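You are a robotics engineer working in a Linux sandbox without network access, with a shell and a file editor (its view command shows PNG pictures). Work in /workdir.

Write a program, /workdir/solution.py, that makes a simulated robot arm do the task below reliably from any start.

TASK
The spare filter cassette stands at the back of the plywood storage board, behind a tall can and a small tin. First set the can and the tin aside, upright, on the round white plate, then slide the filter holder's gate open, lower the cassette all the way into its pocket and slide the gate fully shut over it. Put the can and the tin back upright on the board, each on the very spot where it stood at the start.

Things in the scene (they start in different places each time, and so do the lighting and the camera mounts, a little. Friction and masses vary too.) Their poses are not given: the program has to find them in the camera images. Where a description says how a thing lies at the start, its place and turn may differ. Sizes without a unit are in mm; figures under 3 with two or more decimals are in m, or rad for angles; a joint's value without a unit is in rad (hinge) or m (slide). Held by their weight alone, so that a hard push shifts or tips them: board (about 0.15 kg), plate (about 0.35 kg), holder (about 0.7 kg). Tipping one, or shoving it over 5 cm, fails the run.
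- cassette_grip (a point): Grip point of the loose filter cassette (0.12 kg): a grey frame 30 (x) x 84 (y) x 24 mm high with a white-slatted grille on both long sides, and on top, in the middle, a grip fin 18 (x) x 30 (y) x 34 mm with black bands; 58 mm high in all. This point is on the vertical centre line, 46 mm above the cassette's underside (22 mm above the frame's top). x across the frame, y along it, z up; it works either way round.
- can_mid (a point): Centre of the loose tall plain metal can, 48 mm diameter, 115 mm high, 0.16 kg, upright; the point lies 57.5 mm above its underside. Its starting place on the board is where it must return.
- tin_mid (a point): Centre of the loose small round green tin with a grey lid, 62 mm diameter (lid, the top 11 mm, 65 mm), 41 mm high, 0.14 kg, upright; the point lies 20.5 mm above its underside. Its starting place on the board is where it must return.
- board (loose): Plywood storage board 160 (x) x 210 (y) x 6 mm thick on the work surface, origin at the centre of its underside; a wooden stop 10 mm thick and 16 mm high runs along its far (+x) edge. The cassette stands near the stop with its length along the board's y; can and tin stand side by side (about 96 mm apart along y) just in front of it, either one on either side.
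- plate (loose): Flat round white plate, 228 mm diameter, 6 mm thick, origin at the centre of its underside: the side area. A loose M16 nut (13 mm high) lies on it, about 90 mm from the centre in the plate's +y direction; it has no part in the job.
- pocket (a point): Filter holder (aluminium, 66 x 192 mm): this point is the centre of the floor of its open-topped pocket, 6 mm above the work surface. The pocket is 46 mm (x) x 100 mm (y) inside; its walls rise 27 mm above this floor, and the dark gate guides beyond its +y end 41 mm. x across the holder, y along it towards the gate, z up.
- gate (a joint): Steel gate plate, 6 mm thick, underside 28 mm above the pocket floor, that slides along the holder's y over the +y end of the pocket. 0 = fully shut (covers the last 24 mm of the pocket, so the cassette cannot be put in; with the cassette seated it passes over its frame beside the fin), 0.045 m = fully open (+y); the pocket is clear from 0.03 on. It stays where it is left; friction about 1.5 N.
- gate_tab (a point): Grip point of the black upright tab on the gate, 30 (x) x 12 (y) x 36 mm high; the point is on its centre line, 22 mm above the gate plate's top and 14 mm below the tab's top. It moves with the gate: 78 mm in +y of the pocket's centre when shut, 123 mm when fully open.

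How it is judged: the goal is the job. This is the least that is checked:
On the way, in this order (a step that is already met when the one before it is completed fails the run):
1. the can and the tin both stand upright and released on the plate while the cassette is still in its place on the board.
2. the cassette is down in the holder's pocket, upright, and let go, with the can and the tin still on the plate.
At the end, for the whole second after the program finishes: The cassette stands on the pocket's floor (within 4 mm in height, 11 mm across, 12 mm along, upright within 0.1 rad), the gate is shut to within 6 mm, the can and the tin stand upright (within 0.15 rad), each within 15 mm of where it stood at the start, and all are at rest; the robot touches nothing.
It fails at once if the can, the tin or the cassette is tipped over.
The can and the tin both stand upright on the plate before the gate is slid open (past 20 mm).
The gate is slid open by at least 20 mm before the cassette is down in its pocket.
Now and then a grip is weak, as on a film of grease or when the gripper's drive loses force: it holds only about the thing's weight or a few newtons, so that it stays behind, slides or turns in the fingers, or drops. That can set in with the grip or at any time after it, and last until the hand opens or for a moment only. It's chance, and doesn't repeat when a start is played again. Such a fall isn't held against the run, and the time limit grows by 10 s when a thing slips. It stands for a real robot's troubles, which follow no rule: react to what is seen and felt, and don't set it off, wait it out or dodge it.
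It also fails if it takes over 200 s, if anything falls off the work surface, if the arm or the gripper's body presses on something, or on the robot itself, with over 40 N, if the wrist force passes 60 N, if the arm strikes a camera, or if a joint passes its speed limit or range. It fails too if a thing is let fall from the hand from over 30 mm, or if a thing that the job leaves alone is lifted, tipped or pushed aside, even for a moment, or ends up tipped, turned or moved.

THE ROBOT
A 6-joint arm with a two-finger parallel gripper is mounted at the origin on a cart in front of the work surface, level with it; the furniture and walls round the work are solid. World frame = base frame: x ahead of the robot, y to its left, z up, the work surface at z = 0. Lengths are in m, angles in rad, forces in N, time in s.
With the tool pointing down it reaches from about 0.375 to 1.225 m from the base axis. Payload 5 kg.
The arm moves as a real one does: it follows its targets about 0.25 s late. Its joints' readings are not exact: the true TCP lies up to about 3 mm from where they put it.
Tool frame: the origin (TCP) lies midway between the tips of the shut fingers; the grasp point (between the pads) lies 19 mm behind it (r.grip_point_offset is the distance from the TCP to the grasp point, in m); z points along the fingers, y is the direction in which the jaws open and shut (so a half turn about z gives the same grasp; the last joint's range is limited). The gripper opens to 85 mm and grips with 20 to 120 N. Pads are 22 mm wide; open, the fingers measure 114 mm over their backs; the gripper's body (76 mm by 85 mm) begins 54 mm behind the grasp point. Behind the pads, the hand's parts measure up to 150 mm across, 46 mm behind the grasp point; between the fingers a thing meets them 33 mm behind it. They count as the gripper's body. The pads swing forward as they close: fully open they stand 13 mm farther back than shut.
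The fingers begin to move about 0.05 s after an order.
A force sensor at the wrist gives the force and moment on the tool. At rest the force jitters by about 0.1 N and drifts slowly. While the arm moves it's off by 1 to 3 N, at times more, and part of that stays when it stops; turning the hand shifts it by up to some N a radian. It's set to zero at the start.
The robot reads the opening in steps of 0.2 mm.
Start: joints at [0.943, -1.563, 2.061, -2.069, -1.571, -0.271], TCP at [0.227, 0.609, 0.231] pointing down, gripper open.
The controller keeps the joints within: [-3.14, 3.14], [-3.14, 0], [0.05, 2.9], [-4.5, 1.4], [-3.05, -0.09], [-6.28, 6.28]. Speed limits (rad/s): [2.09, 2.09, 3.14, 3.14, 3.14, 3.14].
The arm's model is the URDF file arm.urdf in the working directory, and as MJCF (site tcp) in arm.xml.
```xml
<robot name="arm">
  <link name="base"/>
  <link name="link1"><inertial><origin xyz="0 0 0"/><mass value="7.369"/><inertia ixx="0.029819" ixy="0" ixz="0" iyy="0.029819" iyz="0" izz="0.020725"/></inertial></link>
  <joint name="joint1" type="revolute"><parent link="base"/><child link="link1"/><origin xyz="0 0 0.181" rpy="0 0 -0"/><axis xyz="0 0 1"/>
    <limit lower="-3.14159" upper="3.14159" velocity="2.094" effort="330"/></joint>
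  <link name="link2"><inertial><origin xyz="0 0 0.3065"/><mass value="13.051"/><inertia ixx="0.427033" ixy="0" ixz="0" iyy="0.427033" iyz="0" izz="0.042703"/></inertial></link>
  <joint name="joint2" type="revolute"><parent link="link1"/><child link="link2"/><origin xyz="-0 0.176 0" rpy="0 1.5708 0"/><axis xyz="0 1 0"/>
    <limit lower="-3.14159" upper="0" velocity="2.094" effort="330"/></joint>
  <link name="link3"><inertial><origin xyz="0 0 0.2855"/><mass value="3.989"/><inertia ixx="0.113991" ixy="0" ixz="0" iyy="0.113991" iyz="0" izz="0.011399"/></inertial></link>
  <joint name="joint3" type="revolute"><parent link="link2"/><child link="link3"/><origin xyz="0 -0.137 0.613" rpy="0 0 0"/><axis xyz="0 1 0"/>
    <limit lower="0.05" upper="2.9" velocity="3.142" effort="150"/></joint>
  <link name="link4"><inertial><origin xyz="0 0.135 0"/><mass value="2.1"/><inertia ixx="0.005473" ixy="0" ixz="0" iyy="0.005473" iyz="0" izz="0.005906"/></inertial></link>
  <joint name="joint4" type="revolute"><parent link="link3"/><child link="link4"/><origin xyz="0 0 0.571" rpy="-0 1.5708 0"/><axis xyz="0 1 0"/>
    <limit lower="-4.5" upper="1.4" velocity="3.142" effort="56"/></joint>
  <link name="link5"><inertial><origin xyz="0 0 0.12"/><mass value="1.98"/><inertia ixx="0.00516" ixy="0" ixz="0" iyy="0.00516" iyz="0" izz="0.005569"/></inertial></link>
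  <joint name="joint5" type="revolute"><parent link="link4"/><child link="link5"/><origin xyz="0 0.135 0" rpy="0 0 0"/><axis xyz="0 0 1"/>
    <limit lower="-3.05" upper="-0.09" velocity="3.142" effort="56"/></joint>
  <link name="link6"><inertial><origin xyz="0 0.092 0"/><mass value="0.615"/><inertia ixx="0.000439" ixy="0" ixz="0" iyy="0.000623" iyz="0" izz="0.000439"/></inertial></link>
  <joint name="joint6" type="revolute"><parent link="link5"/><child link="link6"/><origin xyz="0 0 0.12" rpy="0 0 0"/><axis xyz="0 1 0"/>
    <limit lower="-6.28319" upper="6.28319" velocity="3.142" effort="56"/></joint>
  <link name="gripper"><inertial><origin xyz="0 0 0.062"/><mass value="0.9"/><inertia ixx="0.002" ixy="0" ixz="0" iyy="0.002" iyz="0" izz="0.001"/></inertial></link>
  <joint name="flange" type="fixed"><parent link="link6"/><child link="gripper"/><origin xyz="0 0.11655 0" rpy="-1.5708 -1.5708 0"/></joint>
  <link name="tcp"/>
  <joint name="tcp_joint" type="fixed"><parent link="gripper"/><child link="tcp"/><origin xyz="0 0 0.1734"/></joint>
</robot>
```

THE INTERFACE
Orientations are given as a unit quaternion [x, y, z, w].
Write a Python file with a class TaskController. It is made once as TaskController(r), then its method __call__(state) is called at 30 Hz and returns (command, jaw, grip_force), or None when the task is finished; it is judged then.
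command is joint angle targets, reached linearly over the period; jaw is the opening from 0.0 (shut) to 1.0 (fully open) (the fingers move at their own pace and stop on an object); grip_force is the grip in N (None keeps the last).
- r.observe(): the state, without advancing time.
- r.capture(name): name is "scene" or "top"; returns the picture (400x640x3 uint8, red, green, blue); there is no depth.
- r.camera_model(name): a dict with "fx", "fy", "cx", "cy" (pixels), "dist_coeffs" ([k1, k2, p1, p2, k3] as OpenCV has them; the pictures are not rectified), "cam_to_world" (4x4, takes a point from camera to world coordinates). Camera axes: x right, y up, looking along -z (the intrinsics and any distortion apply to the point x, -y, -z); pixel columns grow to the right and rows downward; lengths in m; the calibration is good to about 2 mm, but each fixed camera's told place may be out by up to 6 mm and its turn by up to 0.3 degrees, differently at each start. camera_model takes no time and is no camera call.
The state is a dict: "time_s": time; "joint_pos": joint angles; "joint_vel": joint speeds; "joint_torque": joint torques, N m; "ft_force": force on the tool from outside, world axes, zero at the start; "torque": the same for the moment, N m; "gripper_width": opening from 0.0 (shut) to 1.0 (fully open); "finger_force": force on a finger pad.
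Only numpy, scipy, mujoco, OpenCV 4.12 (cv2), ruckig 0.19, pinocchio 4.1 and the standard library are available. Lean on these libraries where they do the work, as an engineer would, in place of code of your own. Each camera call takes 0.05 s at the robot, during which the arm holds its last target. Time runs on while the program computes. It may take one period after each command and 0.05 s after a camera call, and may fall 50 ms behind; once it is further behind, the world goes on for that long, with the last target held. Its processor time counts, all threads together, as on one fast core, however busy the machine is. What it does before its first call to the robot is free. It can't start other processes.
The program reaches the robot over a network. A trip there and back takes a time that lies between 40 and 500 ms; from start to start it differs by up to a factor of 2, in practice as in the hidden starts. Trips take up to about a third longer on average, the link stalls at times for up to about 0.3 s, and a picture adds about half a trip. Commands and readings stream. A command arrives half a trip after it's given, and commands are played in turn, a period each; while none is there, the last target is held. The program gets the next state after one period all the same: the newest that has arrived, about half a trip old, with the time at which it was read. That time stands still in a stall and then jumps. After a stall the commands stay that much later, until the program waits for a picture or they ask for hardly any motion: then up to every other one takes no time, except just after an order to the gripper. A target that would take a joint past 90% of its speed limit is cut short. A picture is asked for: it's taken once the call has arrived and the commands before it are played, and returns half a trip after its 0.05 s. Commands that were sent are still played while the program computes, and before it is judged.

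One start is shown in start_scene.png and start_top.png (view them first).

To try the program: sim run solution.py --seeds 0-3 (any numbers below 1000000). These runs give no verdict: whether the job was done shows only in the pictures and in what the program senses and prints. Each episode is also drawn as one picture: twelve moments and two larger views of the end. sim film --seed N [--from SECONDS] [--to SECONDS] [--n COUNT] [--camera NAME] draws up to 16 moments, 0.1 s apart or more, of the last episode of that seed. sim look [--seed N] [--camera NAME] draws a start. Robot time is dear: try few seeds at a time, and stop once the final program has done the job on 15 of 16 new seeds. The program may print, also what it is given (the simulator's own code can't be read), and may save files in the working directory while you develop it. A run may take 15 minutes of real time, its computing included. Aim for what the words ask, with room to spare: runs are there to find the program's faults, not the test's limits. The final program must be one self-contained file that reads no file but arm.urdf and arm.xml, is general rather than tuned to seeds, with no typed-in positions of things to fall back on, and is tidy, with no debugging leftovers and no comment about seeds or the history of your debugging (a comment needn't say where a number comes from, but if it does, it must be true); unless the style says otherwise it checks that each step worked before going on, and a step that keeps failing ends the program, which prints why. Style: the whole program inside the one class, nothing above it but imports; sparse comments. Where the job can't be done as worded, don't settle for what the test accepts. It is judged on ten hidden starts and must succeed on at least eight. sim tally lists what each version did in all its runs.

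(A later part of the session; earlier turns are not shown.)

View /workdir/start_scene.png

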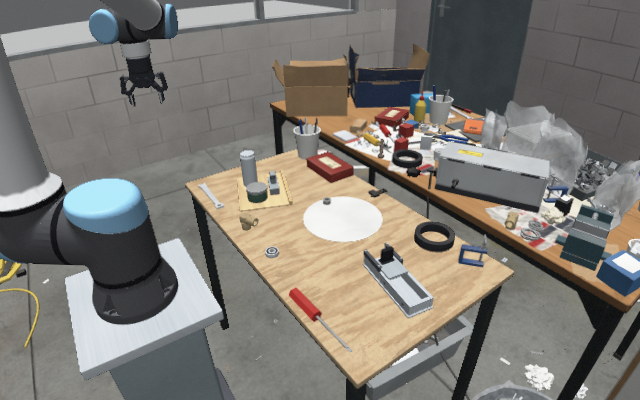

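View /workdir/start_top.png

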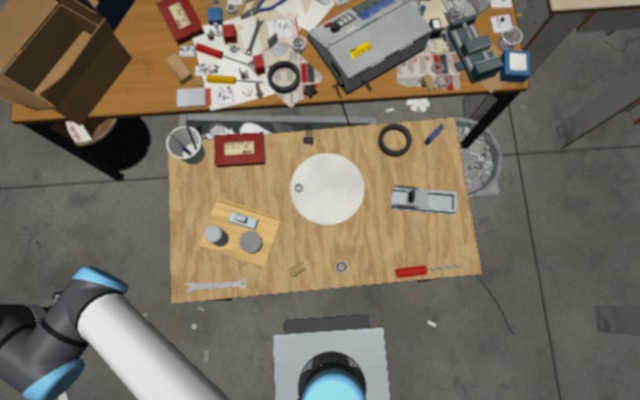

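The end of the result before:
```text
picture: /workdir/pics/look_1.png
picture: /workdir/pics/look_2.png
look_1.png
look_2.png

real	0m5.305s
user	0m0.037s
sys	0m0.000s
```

```bash
cd /workdir; mkdir -p looks; for s in 0 1 2 3 4 5 6 7 8 9 10 11; do for c in scene top; do f=$(sim look --seed $s --camera $c | awk '{print $2}'); cp $f looks/${c}_$s.png; done; done; python -c "
import cv2,numpy as np
for c in ['scene','top']:
    im=[cv2.imread(f'looks/{c}_{s}.png') for s in range(12)]
    print(im[0].shape)
    cv2.imwrite(f'/tmp/{c}.png',np.vstack([np.hstack(im[i*3:i*3+3]) for i in range(4)]))
"
```

View /tmp/top.png

View /tmp/scene.png

```text
(400, 640, 3)
(400, 640, 3)
```

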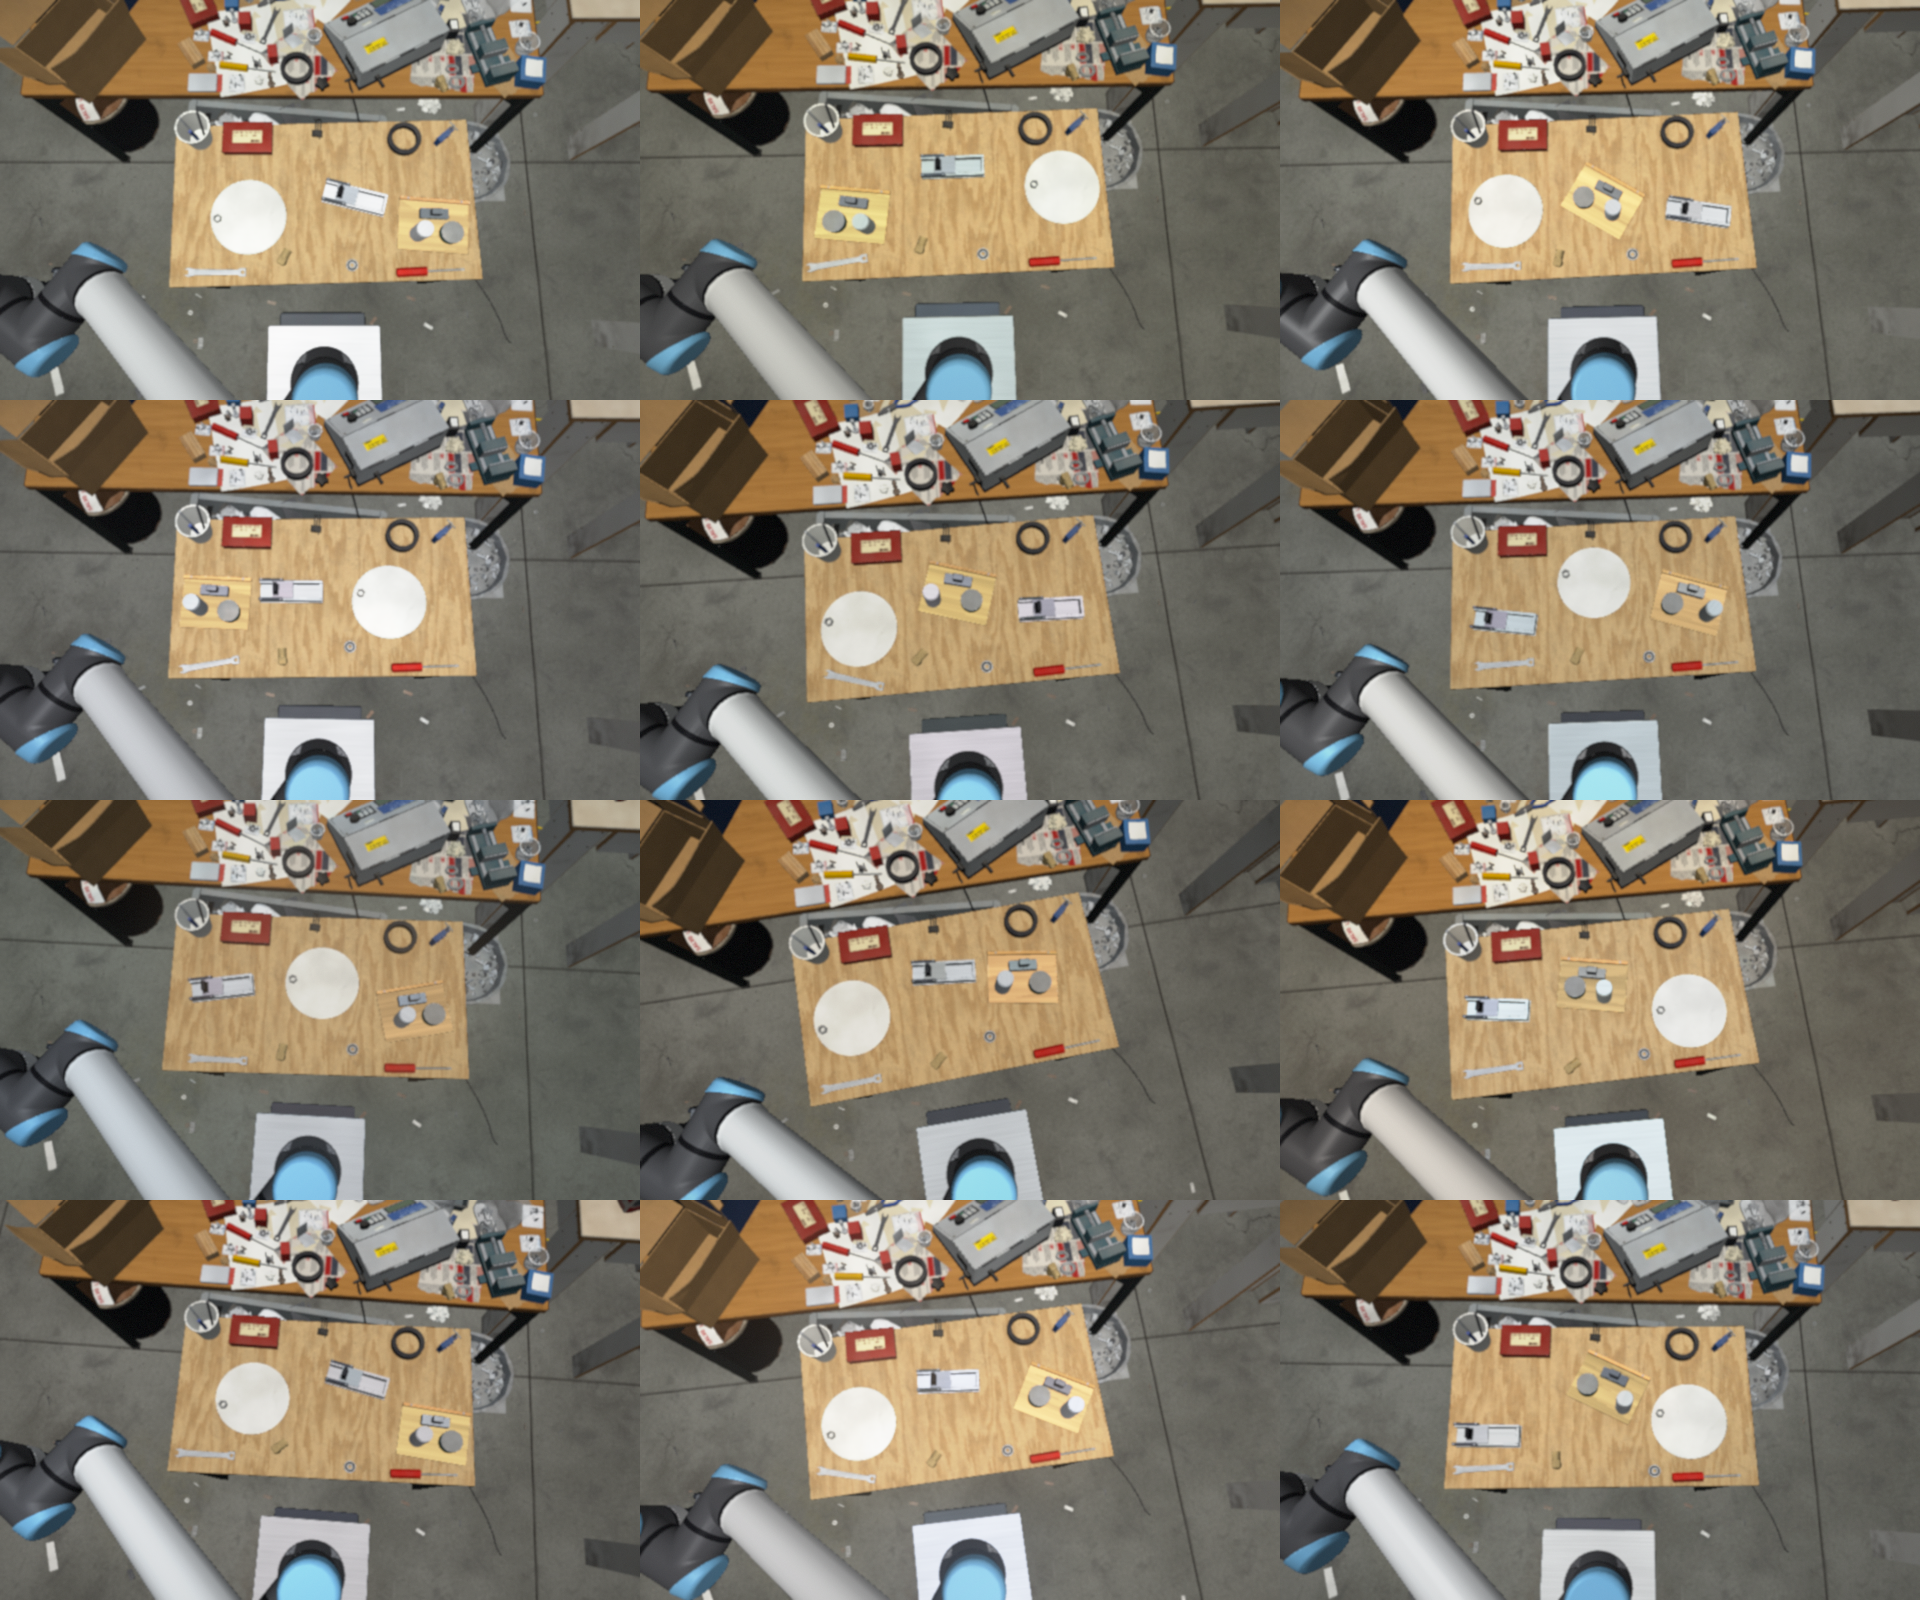

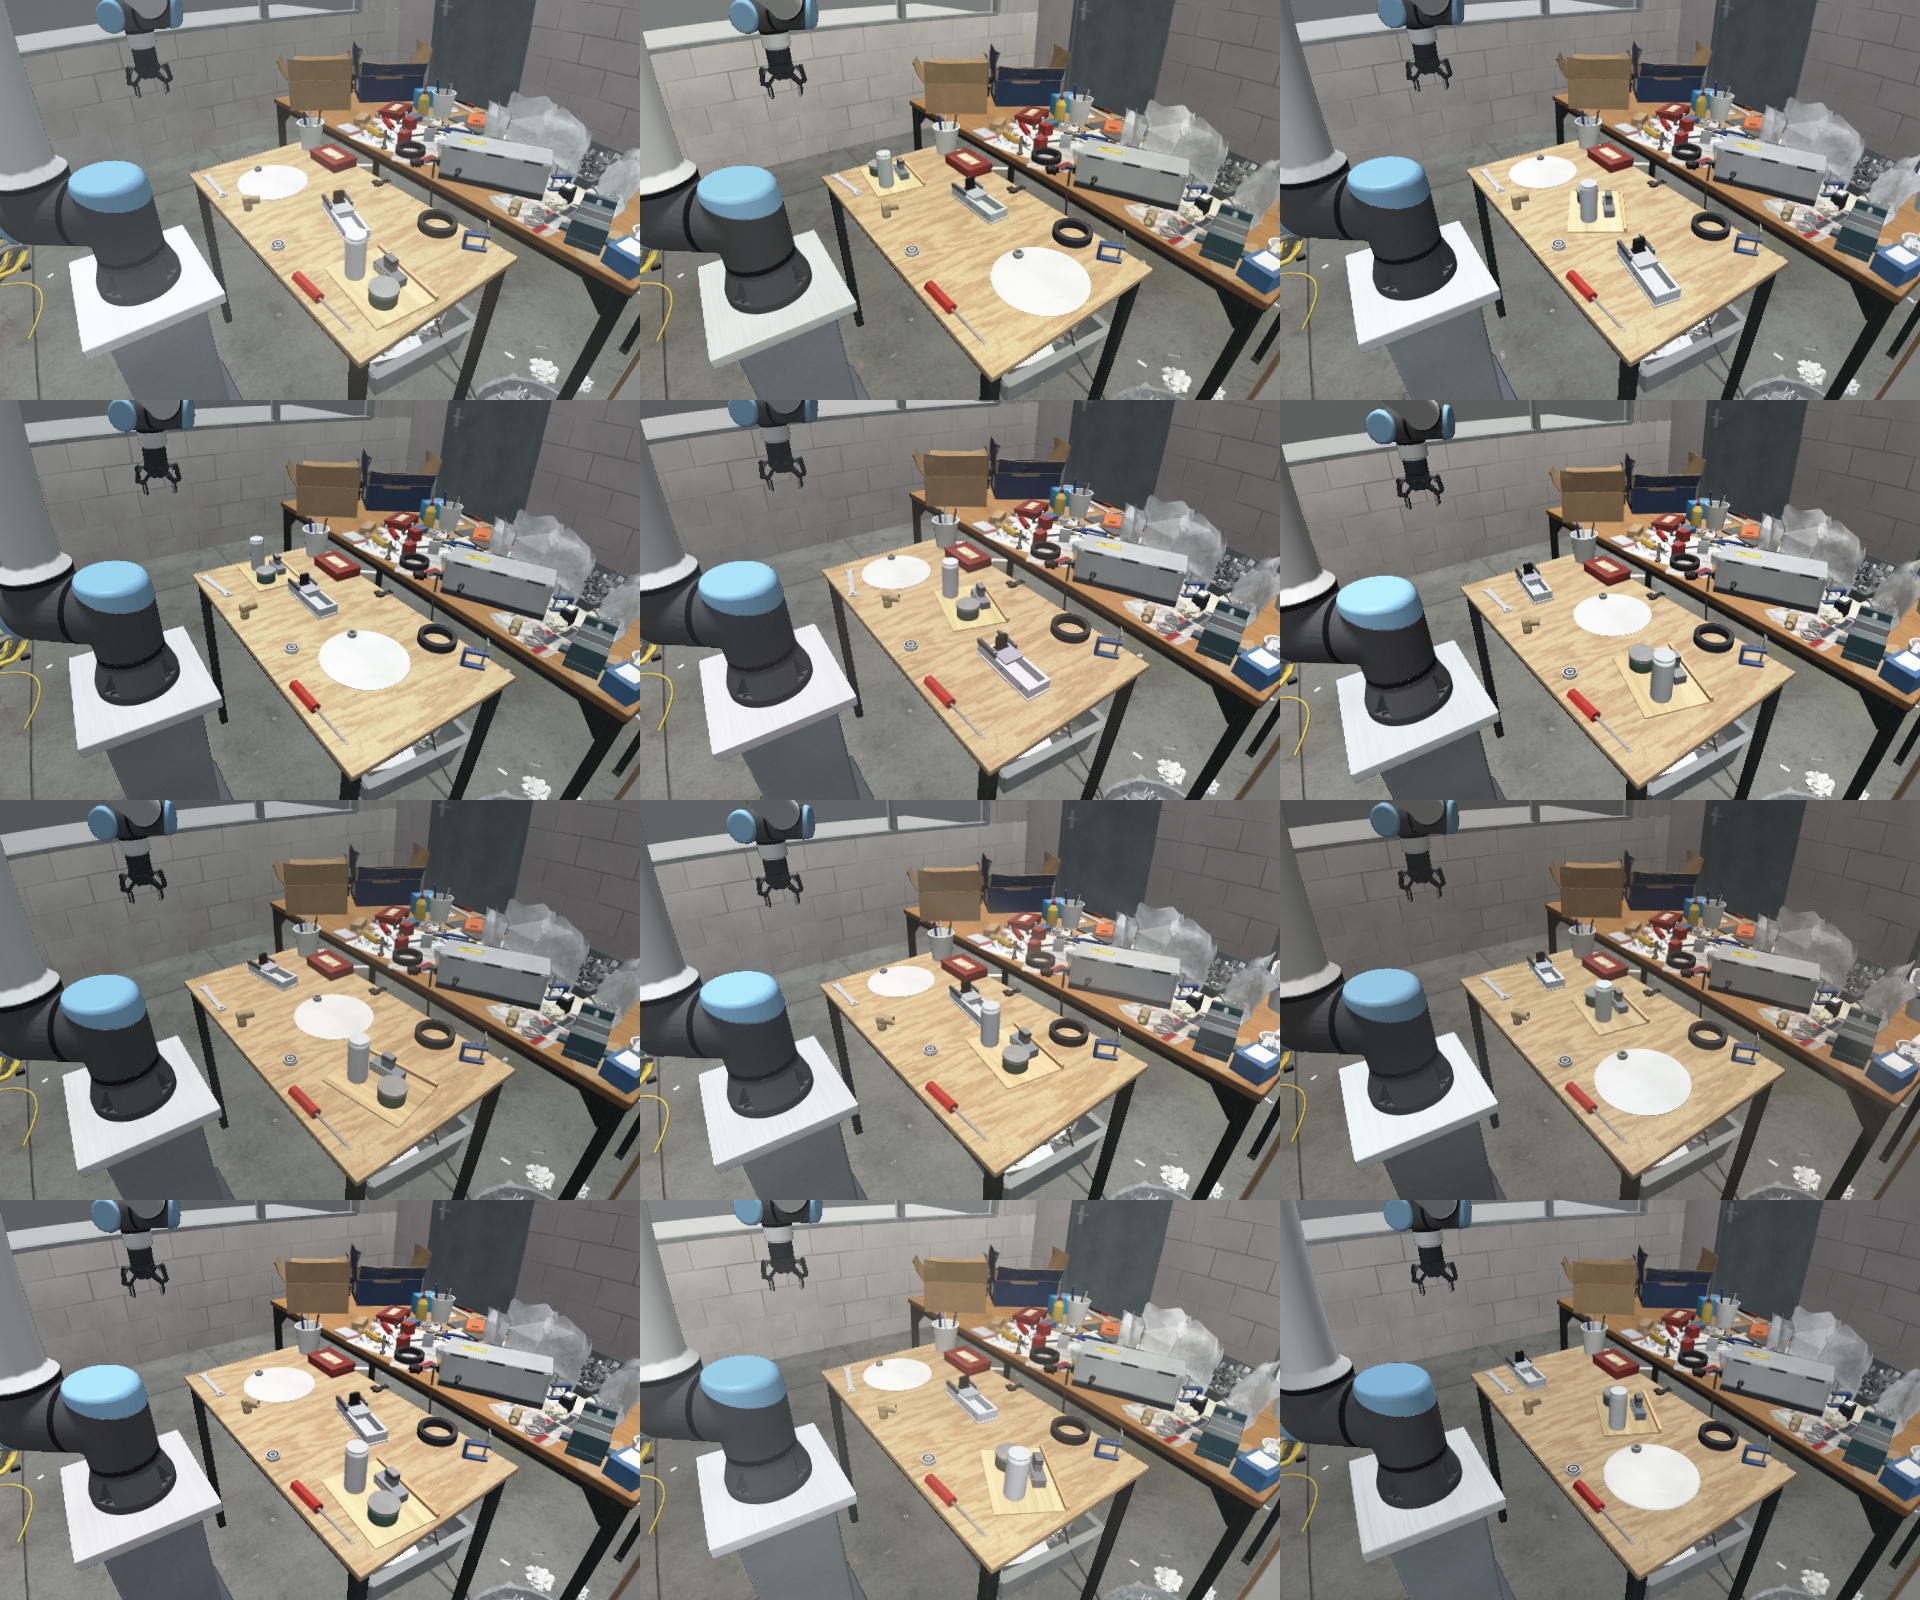

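```bash
cd /workdir; mkdir -p data; cat > grab.py <<'E'
import numpy as np, pickle, glob, time
class TaskController:
    def __init__(s, r): s.r=r
    def __call__(s, st):
        r=s.r; d={'st':st}
        t=[r.observe()['time_s']]
        for c in ('top','scene'):
            d[c]=r.capture(c); d[c+'_m']=r.camera_model(c); t.append(r.observe()['time_s'])
        print(t, r.grip_point_offset)
        pickle.dump(d,open(f'/workdir/data/s_{time.time():.2f}.pkl','wb'))
        return None
E
time sim run grab.py --seeds 0-11; ls data; python -c "
import pickle,glob,numpy as np,mujoco
print(mujoco.__version__)
np.set_printoptions(precision=4,suppress=True)
for f in sorted(glob.glob('data/*'))[:2]:
    d=pickle.load(open(f,'rb'));print(d['st'],d['top_m'],d['scene_m'])
"
```

```text
seed 0: ran (1.72 s)
  peaks (forces smoothed over 0.04 s; joint_speed as a share of its limit): {'wrist_N': 0.03, 'joint_speed': 0.0}
  printed:
    [0.0, 0.15, 0.3833] 0.0187
seed 1: ran (1.85 s)
  peaks (forces smoothed over 0.04 s; joint_speed as a share of its limit): {'wrist_N': 0.03, 'joint_speed': 0.0}
  printed:
    [0.0, 0.2, 0.45] 0.0187
seed 2: ran (1.94 s)
  peaks (forces smoothed over 0.04 s; joint_speed as a share of its limit): {'wrist_N': 0.03, 'joint_speed': 0.0}
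  printed:
    [0.0, 0.2667, 0.55] 0.0187
seed 3: ran (1.89 s)
  peaks (forces smoothed over 0.04 s; joint_speed as a share of its limit): {'wrist_N': 0.03, 'joint_speed': 0.0}
  printed:
    [0.0, 0.2083, 0.5167] 0.0187
seed 4: ran (1.7 s)
  peaks (forces smoothed over 0.04 s; joint_speed as a share of its limit): {'wrist_N': 0.03, 'joint_speed': 0.0}
  printed:
    [0.0, 0.15, 0.35] 0.0187
seed 5: ran (1.87 s)
  peaks (forces smoothed over 0.04 s; joint_speed as a share of its limit): {'wrist_N': 0.03, 'joint_speed': 0.0}
  printed:
    [0.0, 0.1167, 0.5083] 0.0187
seed 6: ran (1.73 s)
  peaks (forces smoothed over 0.04 s; joint_speed as a share of its limit): {'wrist_N': 0.03, 'joint_speed': 0.0}
  printed:
    [0.0, 0.15, 0.3833] 0.0187
seed 7: ran (1.87 s)
  peaks (forces smoothed over 0.04 s; joint_speed as a share of its limit): {'wrist_N': 0.03, 'joint_speed': 0.0}
  printed:
    [0.0, 0.2, 0.5] 0.0187
seed 8: ran (1.72 s)
  peaks (forces smoothed over 0.04 s; joint_speed as a share of its limit): {'wrist_N': 0.03, 'joint_speed': 0.0}
  printed:
    [0.0, 0.15, 0.3667] 0.0187
seed 9: ran (1.88 s)
  peaks (forces smoothed over 0.04 s; joint_speed as a share of its limit): {'wrist_N': 0.03, 'joint_speed': 0.0}
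  printed:
    [0.0, 0.2167, 0.5] 0.0187
seed 10: ran (1.96 s)
  peaks (forces smoothed over 0.04 s; joint_speed as a share of its limit): {'wrist_N': 0.03, 'joint_speed': 0.0}
  printed:
    [0.0, 0.25, 0.5667] 0.0187
seed 11: ran (1.8 s)
  peaks (forces smoothed over 0.04 s; joint_speed as a share of its limit): {'wrist_N': 0.03, 'joint_speed': 0.0}
  printed:
    [0.0, 0.175, 0.4333] 0.0187
12 run
s_1799217968.77.pkl
s_1799217968.82.pkl
s_1799217968.93.pkl
s_1799217969.01.pkl
s_1799217972.88.pkl
s_1799217972.98.pkl
s_1799217973.08.pkl
s_1799217973.48.pkl
s_1799217977.18.pkl
s_1799217977.19.pkl
s_1799217977.23.pkl
s_1799217977.61.pkl
3.10.0
{'time_s': 0.0, 'joint_pos': array([ 0.943 , -1.5633,  2.0612, -2.0688, -1.5708, -0.271 ]), 'joint_vel': array([-0.0004,  0.0002, -0.0004,  0.0005, -0.0005, -0.0003]), 'joint_torque': array([ -0.0001, -41.8286, -41.4985,  -4.1184,   0.0093,  -0.0015]), 'ft_force': array([0., 0., 0.]), 'torque': array([-0.0061,  0.001 ,  0.0047]), 'finger_force': 0.0, 'gripper_width': 1.0} {'fx': 453.0541138232172, 'fy': 453.0541138232172, 'cx': 319.1643460667841, 'cy': 197.23975157130843, 'dist_coeffs': array([0.0062, 0.    , 0.    , 0.    , 0.    ]), 'cam_to_world': array([[ 0.0185,  0.9794, -0.2009,  0.2302],
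       [-0.9998,  0.0184, -0.0028, -0.0031],
       [ 0.0009,  0.2009,  0.9796,  1.3706],
       [ 0.    ,  0.    ,  0.    ,  1.    ]])} {'fx': 398.78107878731106, 'fy': 398.78107878731106, 'cx': 318.18046757448906, 'cy': 193.82352989552504, 'dist_coeffs': array([-0.0948,  0.    ,  0.    ,  0.    ,  0.    ]), 'cam_to_world': array([[ 0.8556,  0.2446, -0.4563, -0.0092],
       [-0.5171,  0.4437, -0.7319, -0.8021],
       [ 0.0235,  0.8622,  0.5061,  0.636 ],
       [ 0.    ,  0.    ,  0.    ,  1.    ]])}
{'time_s': 0.0, 'joint_pos': array([ 0.943 , -1.5633,  2.0612, -2.0688, -1.5708, -0.271 ]), 'joint_vel': array([-0.0002,  0.    , -0.001 ,  0.0001,  0.0004,  0.0006]), 'joint_torque': array([  0.0101, -41.8057, -41.4911,  -4.1276,   0.0145,   0.0089]), 'ft_force': array([0., 0., 0.]), 'torque': array([0.0078, 0.0052, 0.0029]), 'finger_force': 0.0, 'gripper_width': 1.0} {'fx': 453.0541138232172, 'fy': 453.0541138232172, 'cx': 319.1643460667841, 'cy': 197.23975157130843, 'dist_coeffs': array([0.0062, 0.    , 0.    , 0.    , 0.    ]), 'cam_to_world': array([[-0.019 ,  0.9808, -0.1941,  0.2286],
       [-0.9998, -0.018 ,  0.0067,  0.0048],
       [ 0.0031,  0.1942,  0.981 ,  1.3468],
       [ 0.    ,  0.    ,  0.    ,  1.    ]])} {'fx': 398.78107878731106, 'fy': 398.78107878731106, 'cx': 318.18046757448906, 'cy': 193.82352989552504, 'dist_coeffs': array([-0.0948,  0.    ,  0.    ,  0.    ,  0.    ]), 'cam_to_world': array([[ 0.837 ,  0.2787, -0.4709,  0.0021],
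       [-0.5472,  0.4223, -0.7227, -0.7951],
       [-0.0026,  0.8626,  0.506 ,  0.6258],
       [ 0.    ,  0.    ,  0.    ,  1.    ]])}

real	0m13.700s
user	0m0.029s
sys	0m0.012s
```

```bash
cd /workdir; cat > lib.py <<'E'
import pickle,glob,numpy as np,cv2
np.set_printoptions(precision=4,suppress=True,linewidth=160)
D=[pickle.load(open(f,'rb')) for f in sorted(glob.glob('/workdir/data/s_*'))]
def proj(m,P):
    T=np.array(m['cam_to_world']);c=(np.asarray(P)-T[:3,3])@T[:3,:3]
    x=c[...,0]/-c[...,2];y=c[...,1]/c[...,2];k=1+m['dist_coeffs'][0]*(x*x+y*y)
    return np.stack([m['fx']*x*k+m['cx'],m['fy']*y*k+m['cy']],-1)
def rect(d,c,z,x0=.3,x1=1.0,y0=-.55,y1=.55,res=.002):
    X,Y=np.meshgrid(np.arange(x1,x0,-res),np.arange(y1,y0,-res),indexing='ij')
    uv=proj(d[c+'_m'],np.stack([X,Y,0*X+z],-1)).astype('f4')
    return cv2.remap(d[c],uv[...,0],uv[...,1],cv2.INTER_CUBIC)
E
python -c "
from lib import *
im=[rect(d,'top',0)[...,::-1] for d in D]
cv2.imwrite('/tmp/top.png',np.vstack([np.hstack(im[i*3:i*3+3]) for i in range(4)]))
cr=[]
for s,(u,v) in [(2,(368,270)),(4,(372,266)),(0,(345,215)),(9,(360,215))]:
    a=cv2.imread(f'looks/scene_{s}.png')[v-45:v+45,u-45:u+45];cr.append(cv2.resize(a,None,fx=9,fy=9,interpolation=cv2.INTER_CUBIC))
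cv2.imwrite('/tmp/a.png',np.vstack([np.hstack(cr[:2]),np.hstack(cr[2:])]))
cr=[]
for s,(u,v) in [(0,(378,270)),(6,(378,270)),(9,(375,280)),(5,(380,275))]:
    a=cv2.imread(f'looks/scene_{s}.png')[v-45:v+45,u-45:u+45];cr.append(cv2.resize(a,None,fx=9,fy=9,interpolation=cv2.INTER_CUBIC))
cv2.imwrite('/tmp/b.png',np.vstack([np.hstack(cr[:2]),np.hstack(cr[2:])]))
"
```

View /tmp/top.png

View /tmp/a.png

View /tmp/b.png

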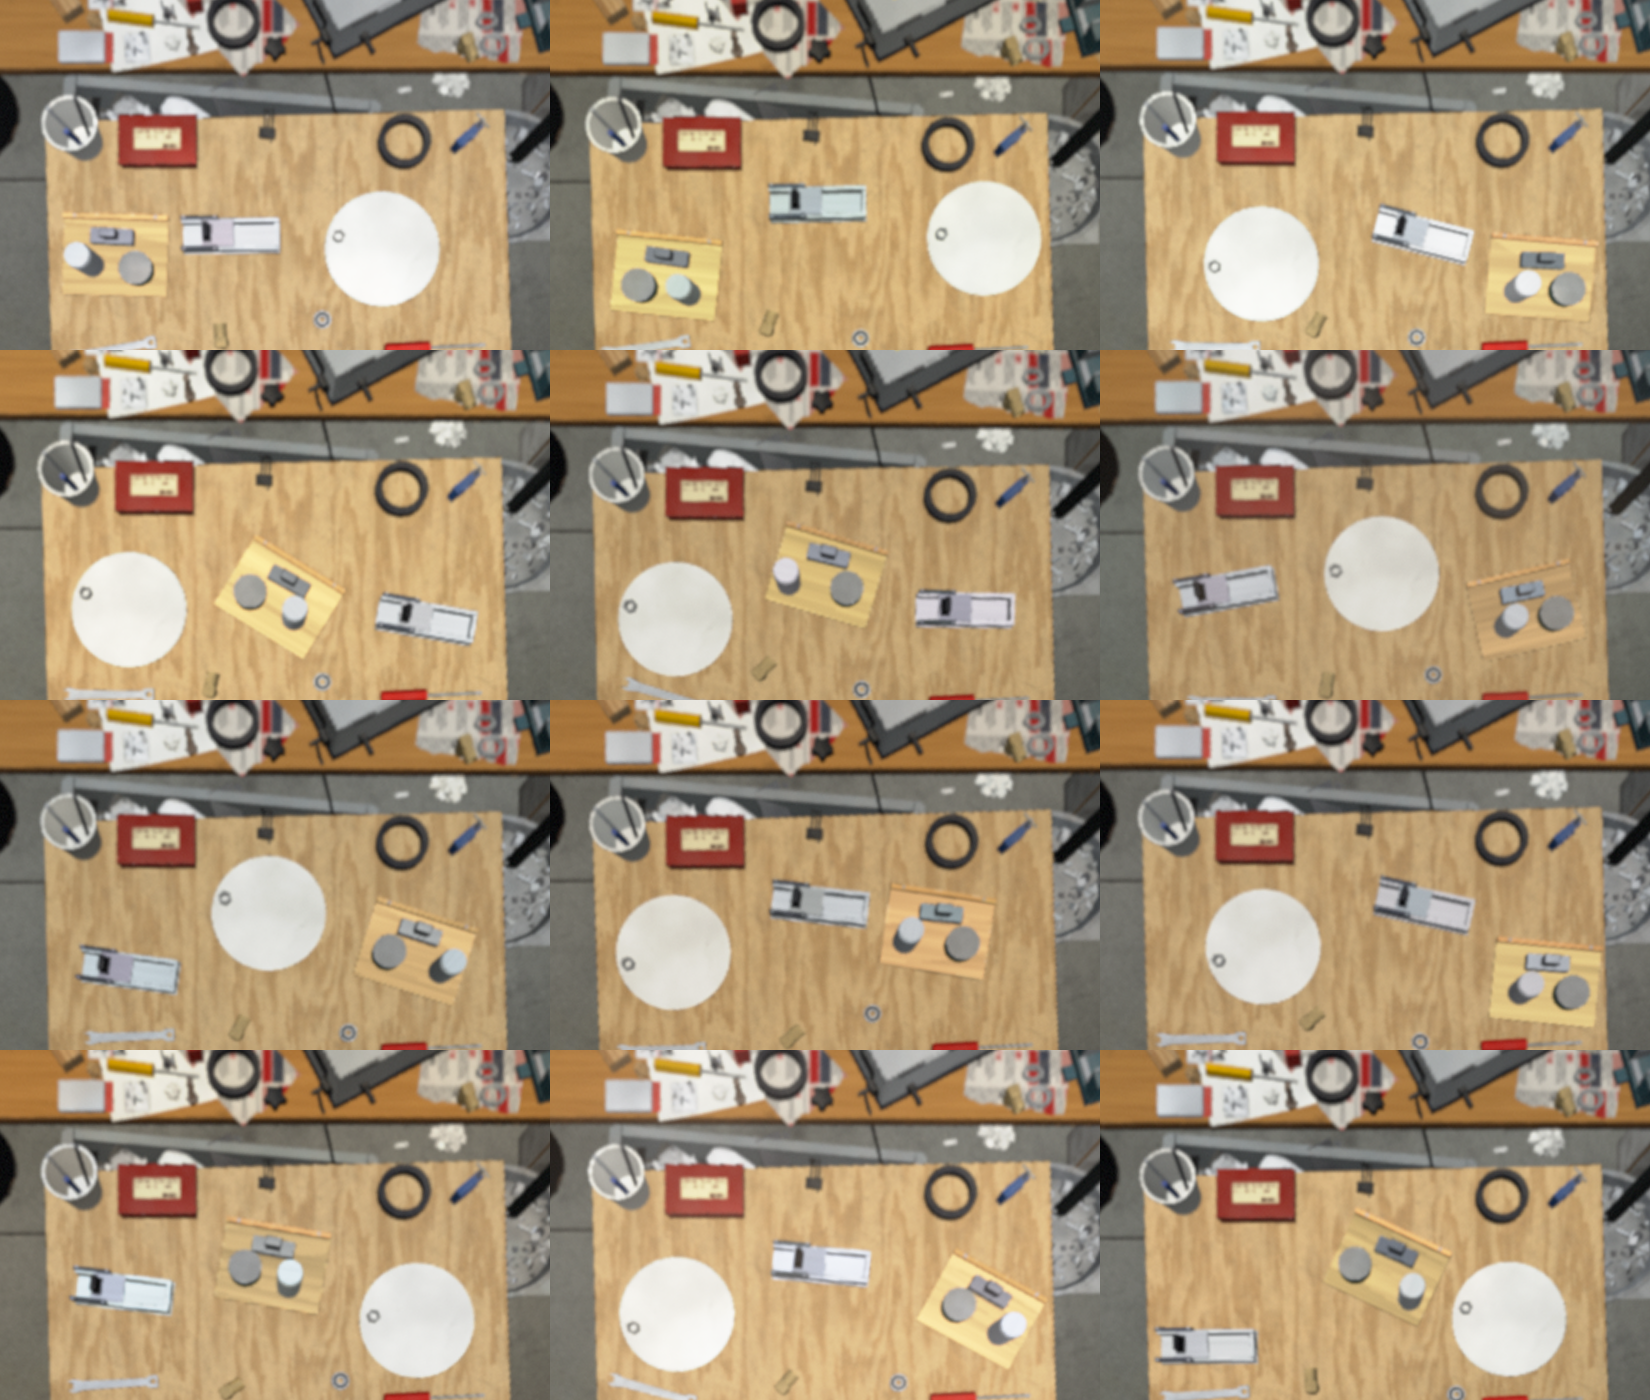

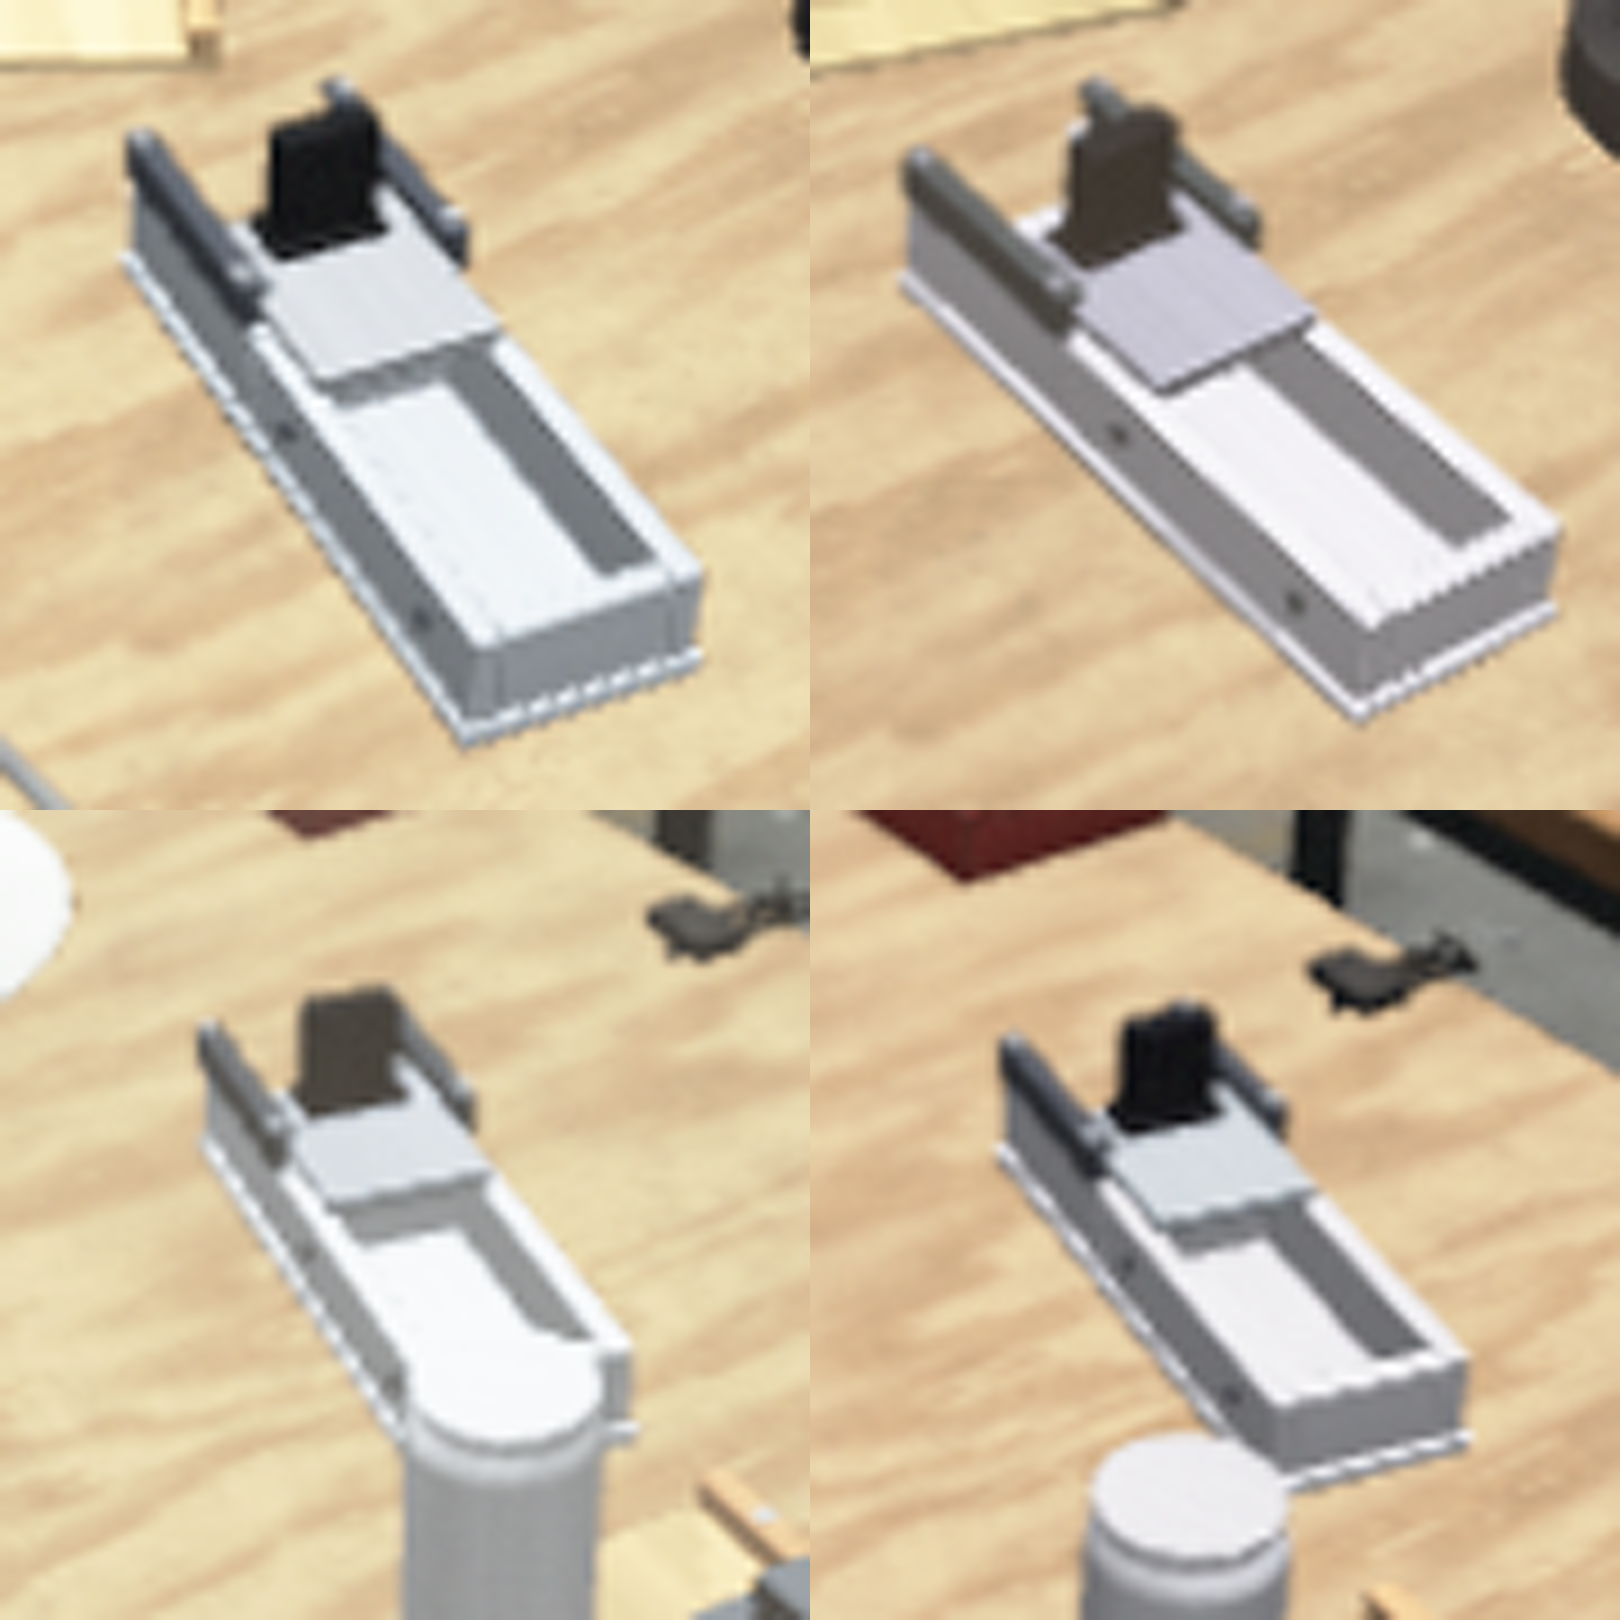

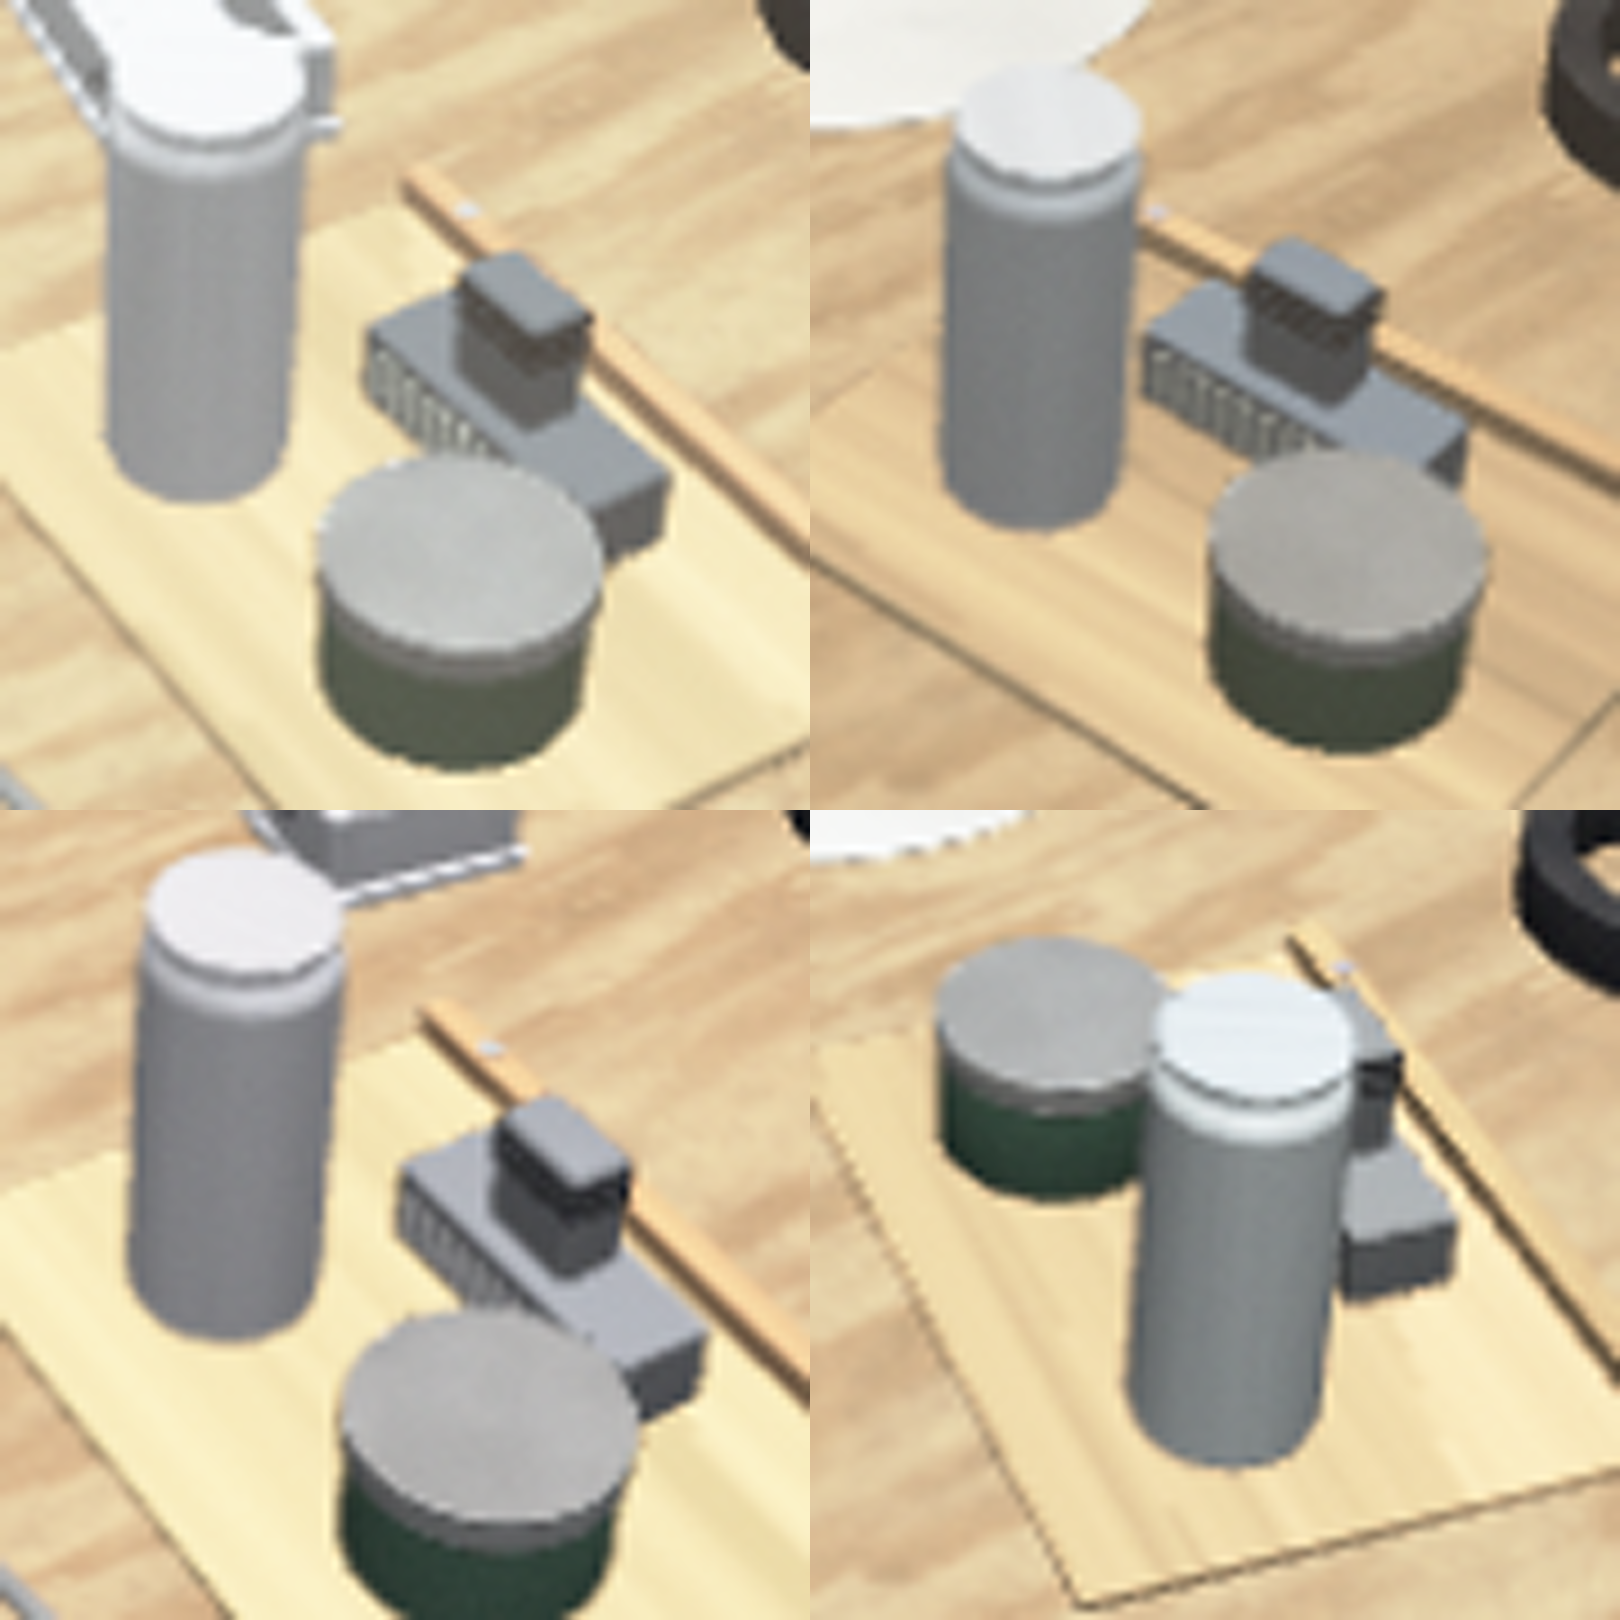

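```bash
cd /workdir; cat > vis.py <<'E'
import cv2
import numpy as np
from scipy.optimize import least_squares
from scipy.spatial.transform import Rotation


class Vision:
    # Parts in mm: boxes (x0, x1, y0, y1, z0, z1, paint) and cylinders (radius, z0, z1, paint).
    PARTS = {
        "plate": [(114, 0, 6, 0)],
        "nut": [(13, 0, 13, 0)],
        "can": [(24, 0, 106, 0), (22, 106, 115, 1)],
        "tin": [(31, 0, 30, 0), (32.5, 30, 41, 1)],
        "cassette": [(-15, 15, -42, 42, 0, 24, 0), (-9, 9, -15, 15, 24, 46, 1), (-9, 9, -15, 15, 46, 58, 2)],
        "holder": [(-33, 33, -60, 132, 0, 6, 0), (-31, -23, -58, 130, 6, 33, 0), (23, 31, -58, 130, 6, 33, 0),
                   (-23, 23, -58, -50, 6, 33, 0), (-23, 23, 50, 58, 6, 33, 0),
                   (-33, -25, 60, 130, 33, 47, 1), (25, 33, 60, 130, 33, 47, 1)],
    }
    GATE = [(-25, 25, 26, 90, 34, 40, 2), (-19, 19, 69, 87, 40, 42, 3), (-15, 15, 72, 84, 42, 76, 3)]
    HEIGHT = {"plate": 0.006, "nut": 0.013, "can": 0.115, "tin": 0.041, "cassette": 0.058, "holder": 0.076}
    FREE = {"plate": [0, 1], "nut": [0, 1], "can": [0, 1], "tin": [0, 1], "cassette": [0, 1, 3], "holder": [0, 1, 3, 4]}
    BLUR = {"top": 1.0, "scene": 0.55}
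    DECK = 0.006

    def __init__(self, r):
        cv2.setNumThreads(1)
        self.r = r
        self.models = {c: r.camera_model(c) for c in self.BLUR}
        self.mount = {c: np.zeros(6) for c in self.BLUR}
        self.pose = {}
        self.image = {}

    def camera(self, cam, mount=None):
        m = self.models[cam]
        mount = self.mount[cam] if mount is None else mount
        told = np.asarray(m["cam_to_world"])
        axes = Rotation.from_rotvec(mount[3:]).as_matrix() @ told[:3, :3] * [1, -1, -1]
        matrix = np.array([[m["fx"], 0, m["cx"]], [0, m["fy"], m["cy"]], [0, 0, 1]])
        return told[:3, 3] + mount[:3], axes, matrix, np.asarray(m["dist_coeffs"], float)

    def project(self, cam, points, mount=None):
        origin, axes, matrix, dist = self.camera(cam, mount)
        local = (np.reshape(points, (-1, 3)) - origin) @ axes
        return cv2.projectPoints(local, np.zeros(3), np.zeros(3), matrix, dist)[0].reshape(-1, 2)

    def rays(self, cam, pixels):
        origin, axes, matrix, dist = self.camera(cam)
        xy = cv2.undistortPoints(np.reshape(pixels, (-1, 1, 2)).astype(float), matrix, dist).reshape(-1, 2)
        return origin, axes @ np.vstack([xy.T, np.ones(len(xy))])

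    def unproject(self, cam, pixels, z):
        origin, rays = self.rays(cam, pixels)
        return origin + (rays * (z - origin[2]) / rays[2]).T

    @staticmethod
    def turn(yaw):
        return Rotation.from_euler("z", yaw).as_matrix()

    def parts(self, name, pose):
        slide = 1000 * pose[4]
        gate = [(a, b, c + slide, d + slide, *rest) for a, b, c, d, *rest in self.GATE]
        return self.PARTS[name] + (gate if name == "holder" else [])

    def hull(self, name, pose):
        points = []
        for p in self.parts(name, pose):
            if len(p) == 4:
                points += [(p[0] * np.cos(a), p[0] * np.sin(a), z) for a in np.arange(16) * np.pi / 8 for z in p[1:3]]
            else:
                points += [(x, y, z) for x in p[0:2] for y in p[2:4] for z in p[4:6]]
        return np.array(points) @ self.turn(pose[3]).T / 1000 + pose[:3]

    def cast(self, name, pose, origin, rays):
        """Depth and face number of the thing along each ray."""
        back = self.turn(pose[3]).T
        o = (1000 * back @ (origin - pose[:3])).astype(np.float32)
        d = back.astype(np.float32) @ rays
        inverse = 1 / np.where(d == 0, 1e-9, d)
        depth, face = np.full(d.shape[1], np.inf, np.float32), np.zeros(d.shape[1], int)
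        for p in self.parts(name, pose):
            enter, leave = [], []
            if len(p) == 4:
                a, b = d[0] ** 2 + d[1] ** 2, o[0] * d[0] + o[1] * d[1]
                root = np.sqrt(np.maximum(a * p[0] ** 2 - (o[0] * d[1] - o[1] * d[0]) ** 2, 0))
                enter, leave, slabs = [(-b - root) / a], [(-b + root) / a], [(2, p[1:3])]
            else:
                slabs = [(k, p[2 * k:2 * k + 2]) for k in range(3)]
            for k, ends in slabs:
                t0, t1 = (np.float32(end - o[k]) * inverse[k] for end in ends)
                enter.append(np.minimum(t0, t1))
                leave.append(np.maximum(t0, t1))
            near = np.maximum.reduce(enter)
            hit = np.flatnonzero((near < np.minimum.reduce(leave)) & (near < depth))
            depth[hit] = near[hit]
            face[hit] = 1 + 3 * p[-1] + np.argmax([t[hit] for t in enter], axis=0)
        return depth, face

    def fit(self, cam, name, guess, reach):
        """Match the thing's model to one picture; gives its pose and the share of the contrast it explains."""
        image, sub, rim = self.image[cam].astype(np.float32), 3, 5
        pose, free = np.array(guess, float), self.FREE[name]
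        steps = np.array([0.001, 0.001, 0, 0.015, 0.0015])
        ...
E
python - <<'E'
from lib import *
import cv2
d=D[0]
# edge profile across plate rim to estimate blur
for c in ('top','scene'):
    m=d[c+'_m']; p=proj(m,[1.0-248*.002,.55-382*.002,.006]); u,v=p.round().astype(int)
    print(c,d[c][v,u+(28 if c=='top' else 36):u+(46 if c=='top' else 56),2], d[c][v-3:v+3,u-3:u+3,1].std())
E
```

```text
top [230 229 229 229 229 229 228 225 203 163 134 125 121 116 111 112 117 127] 1.2332207155790618
scene [248 249 249 249 249 245 202 145 143 144 144 145 142 148 151 152 148 148 150 149] 0.5520724142875497
```

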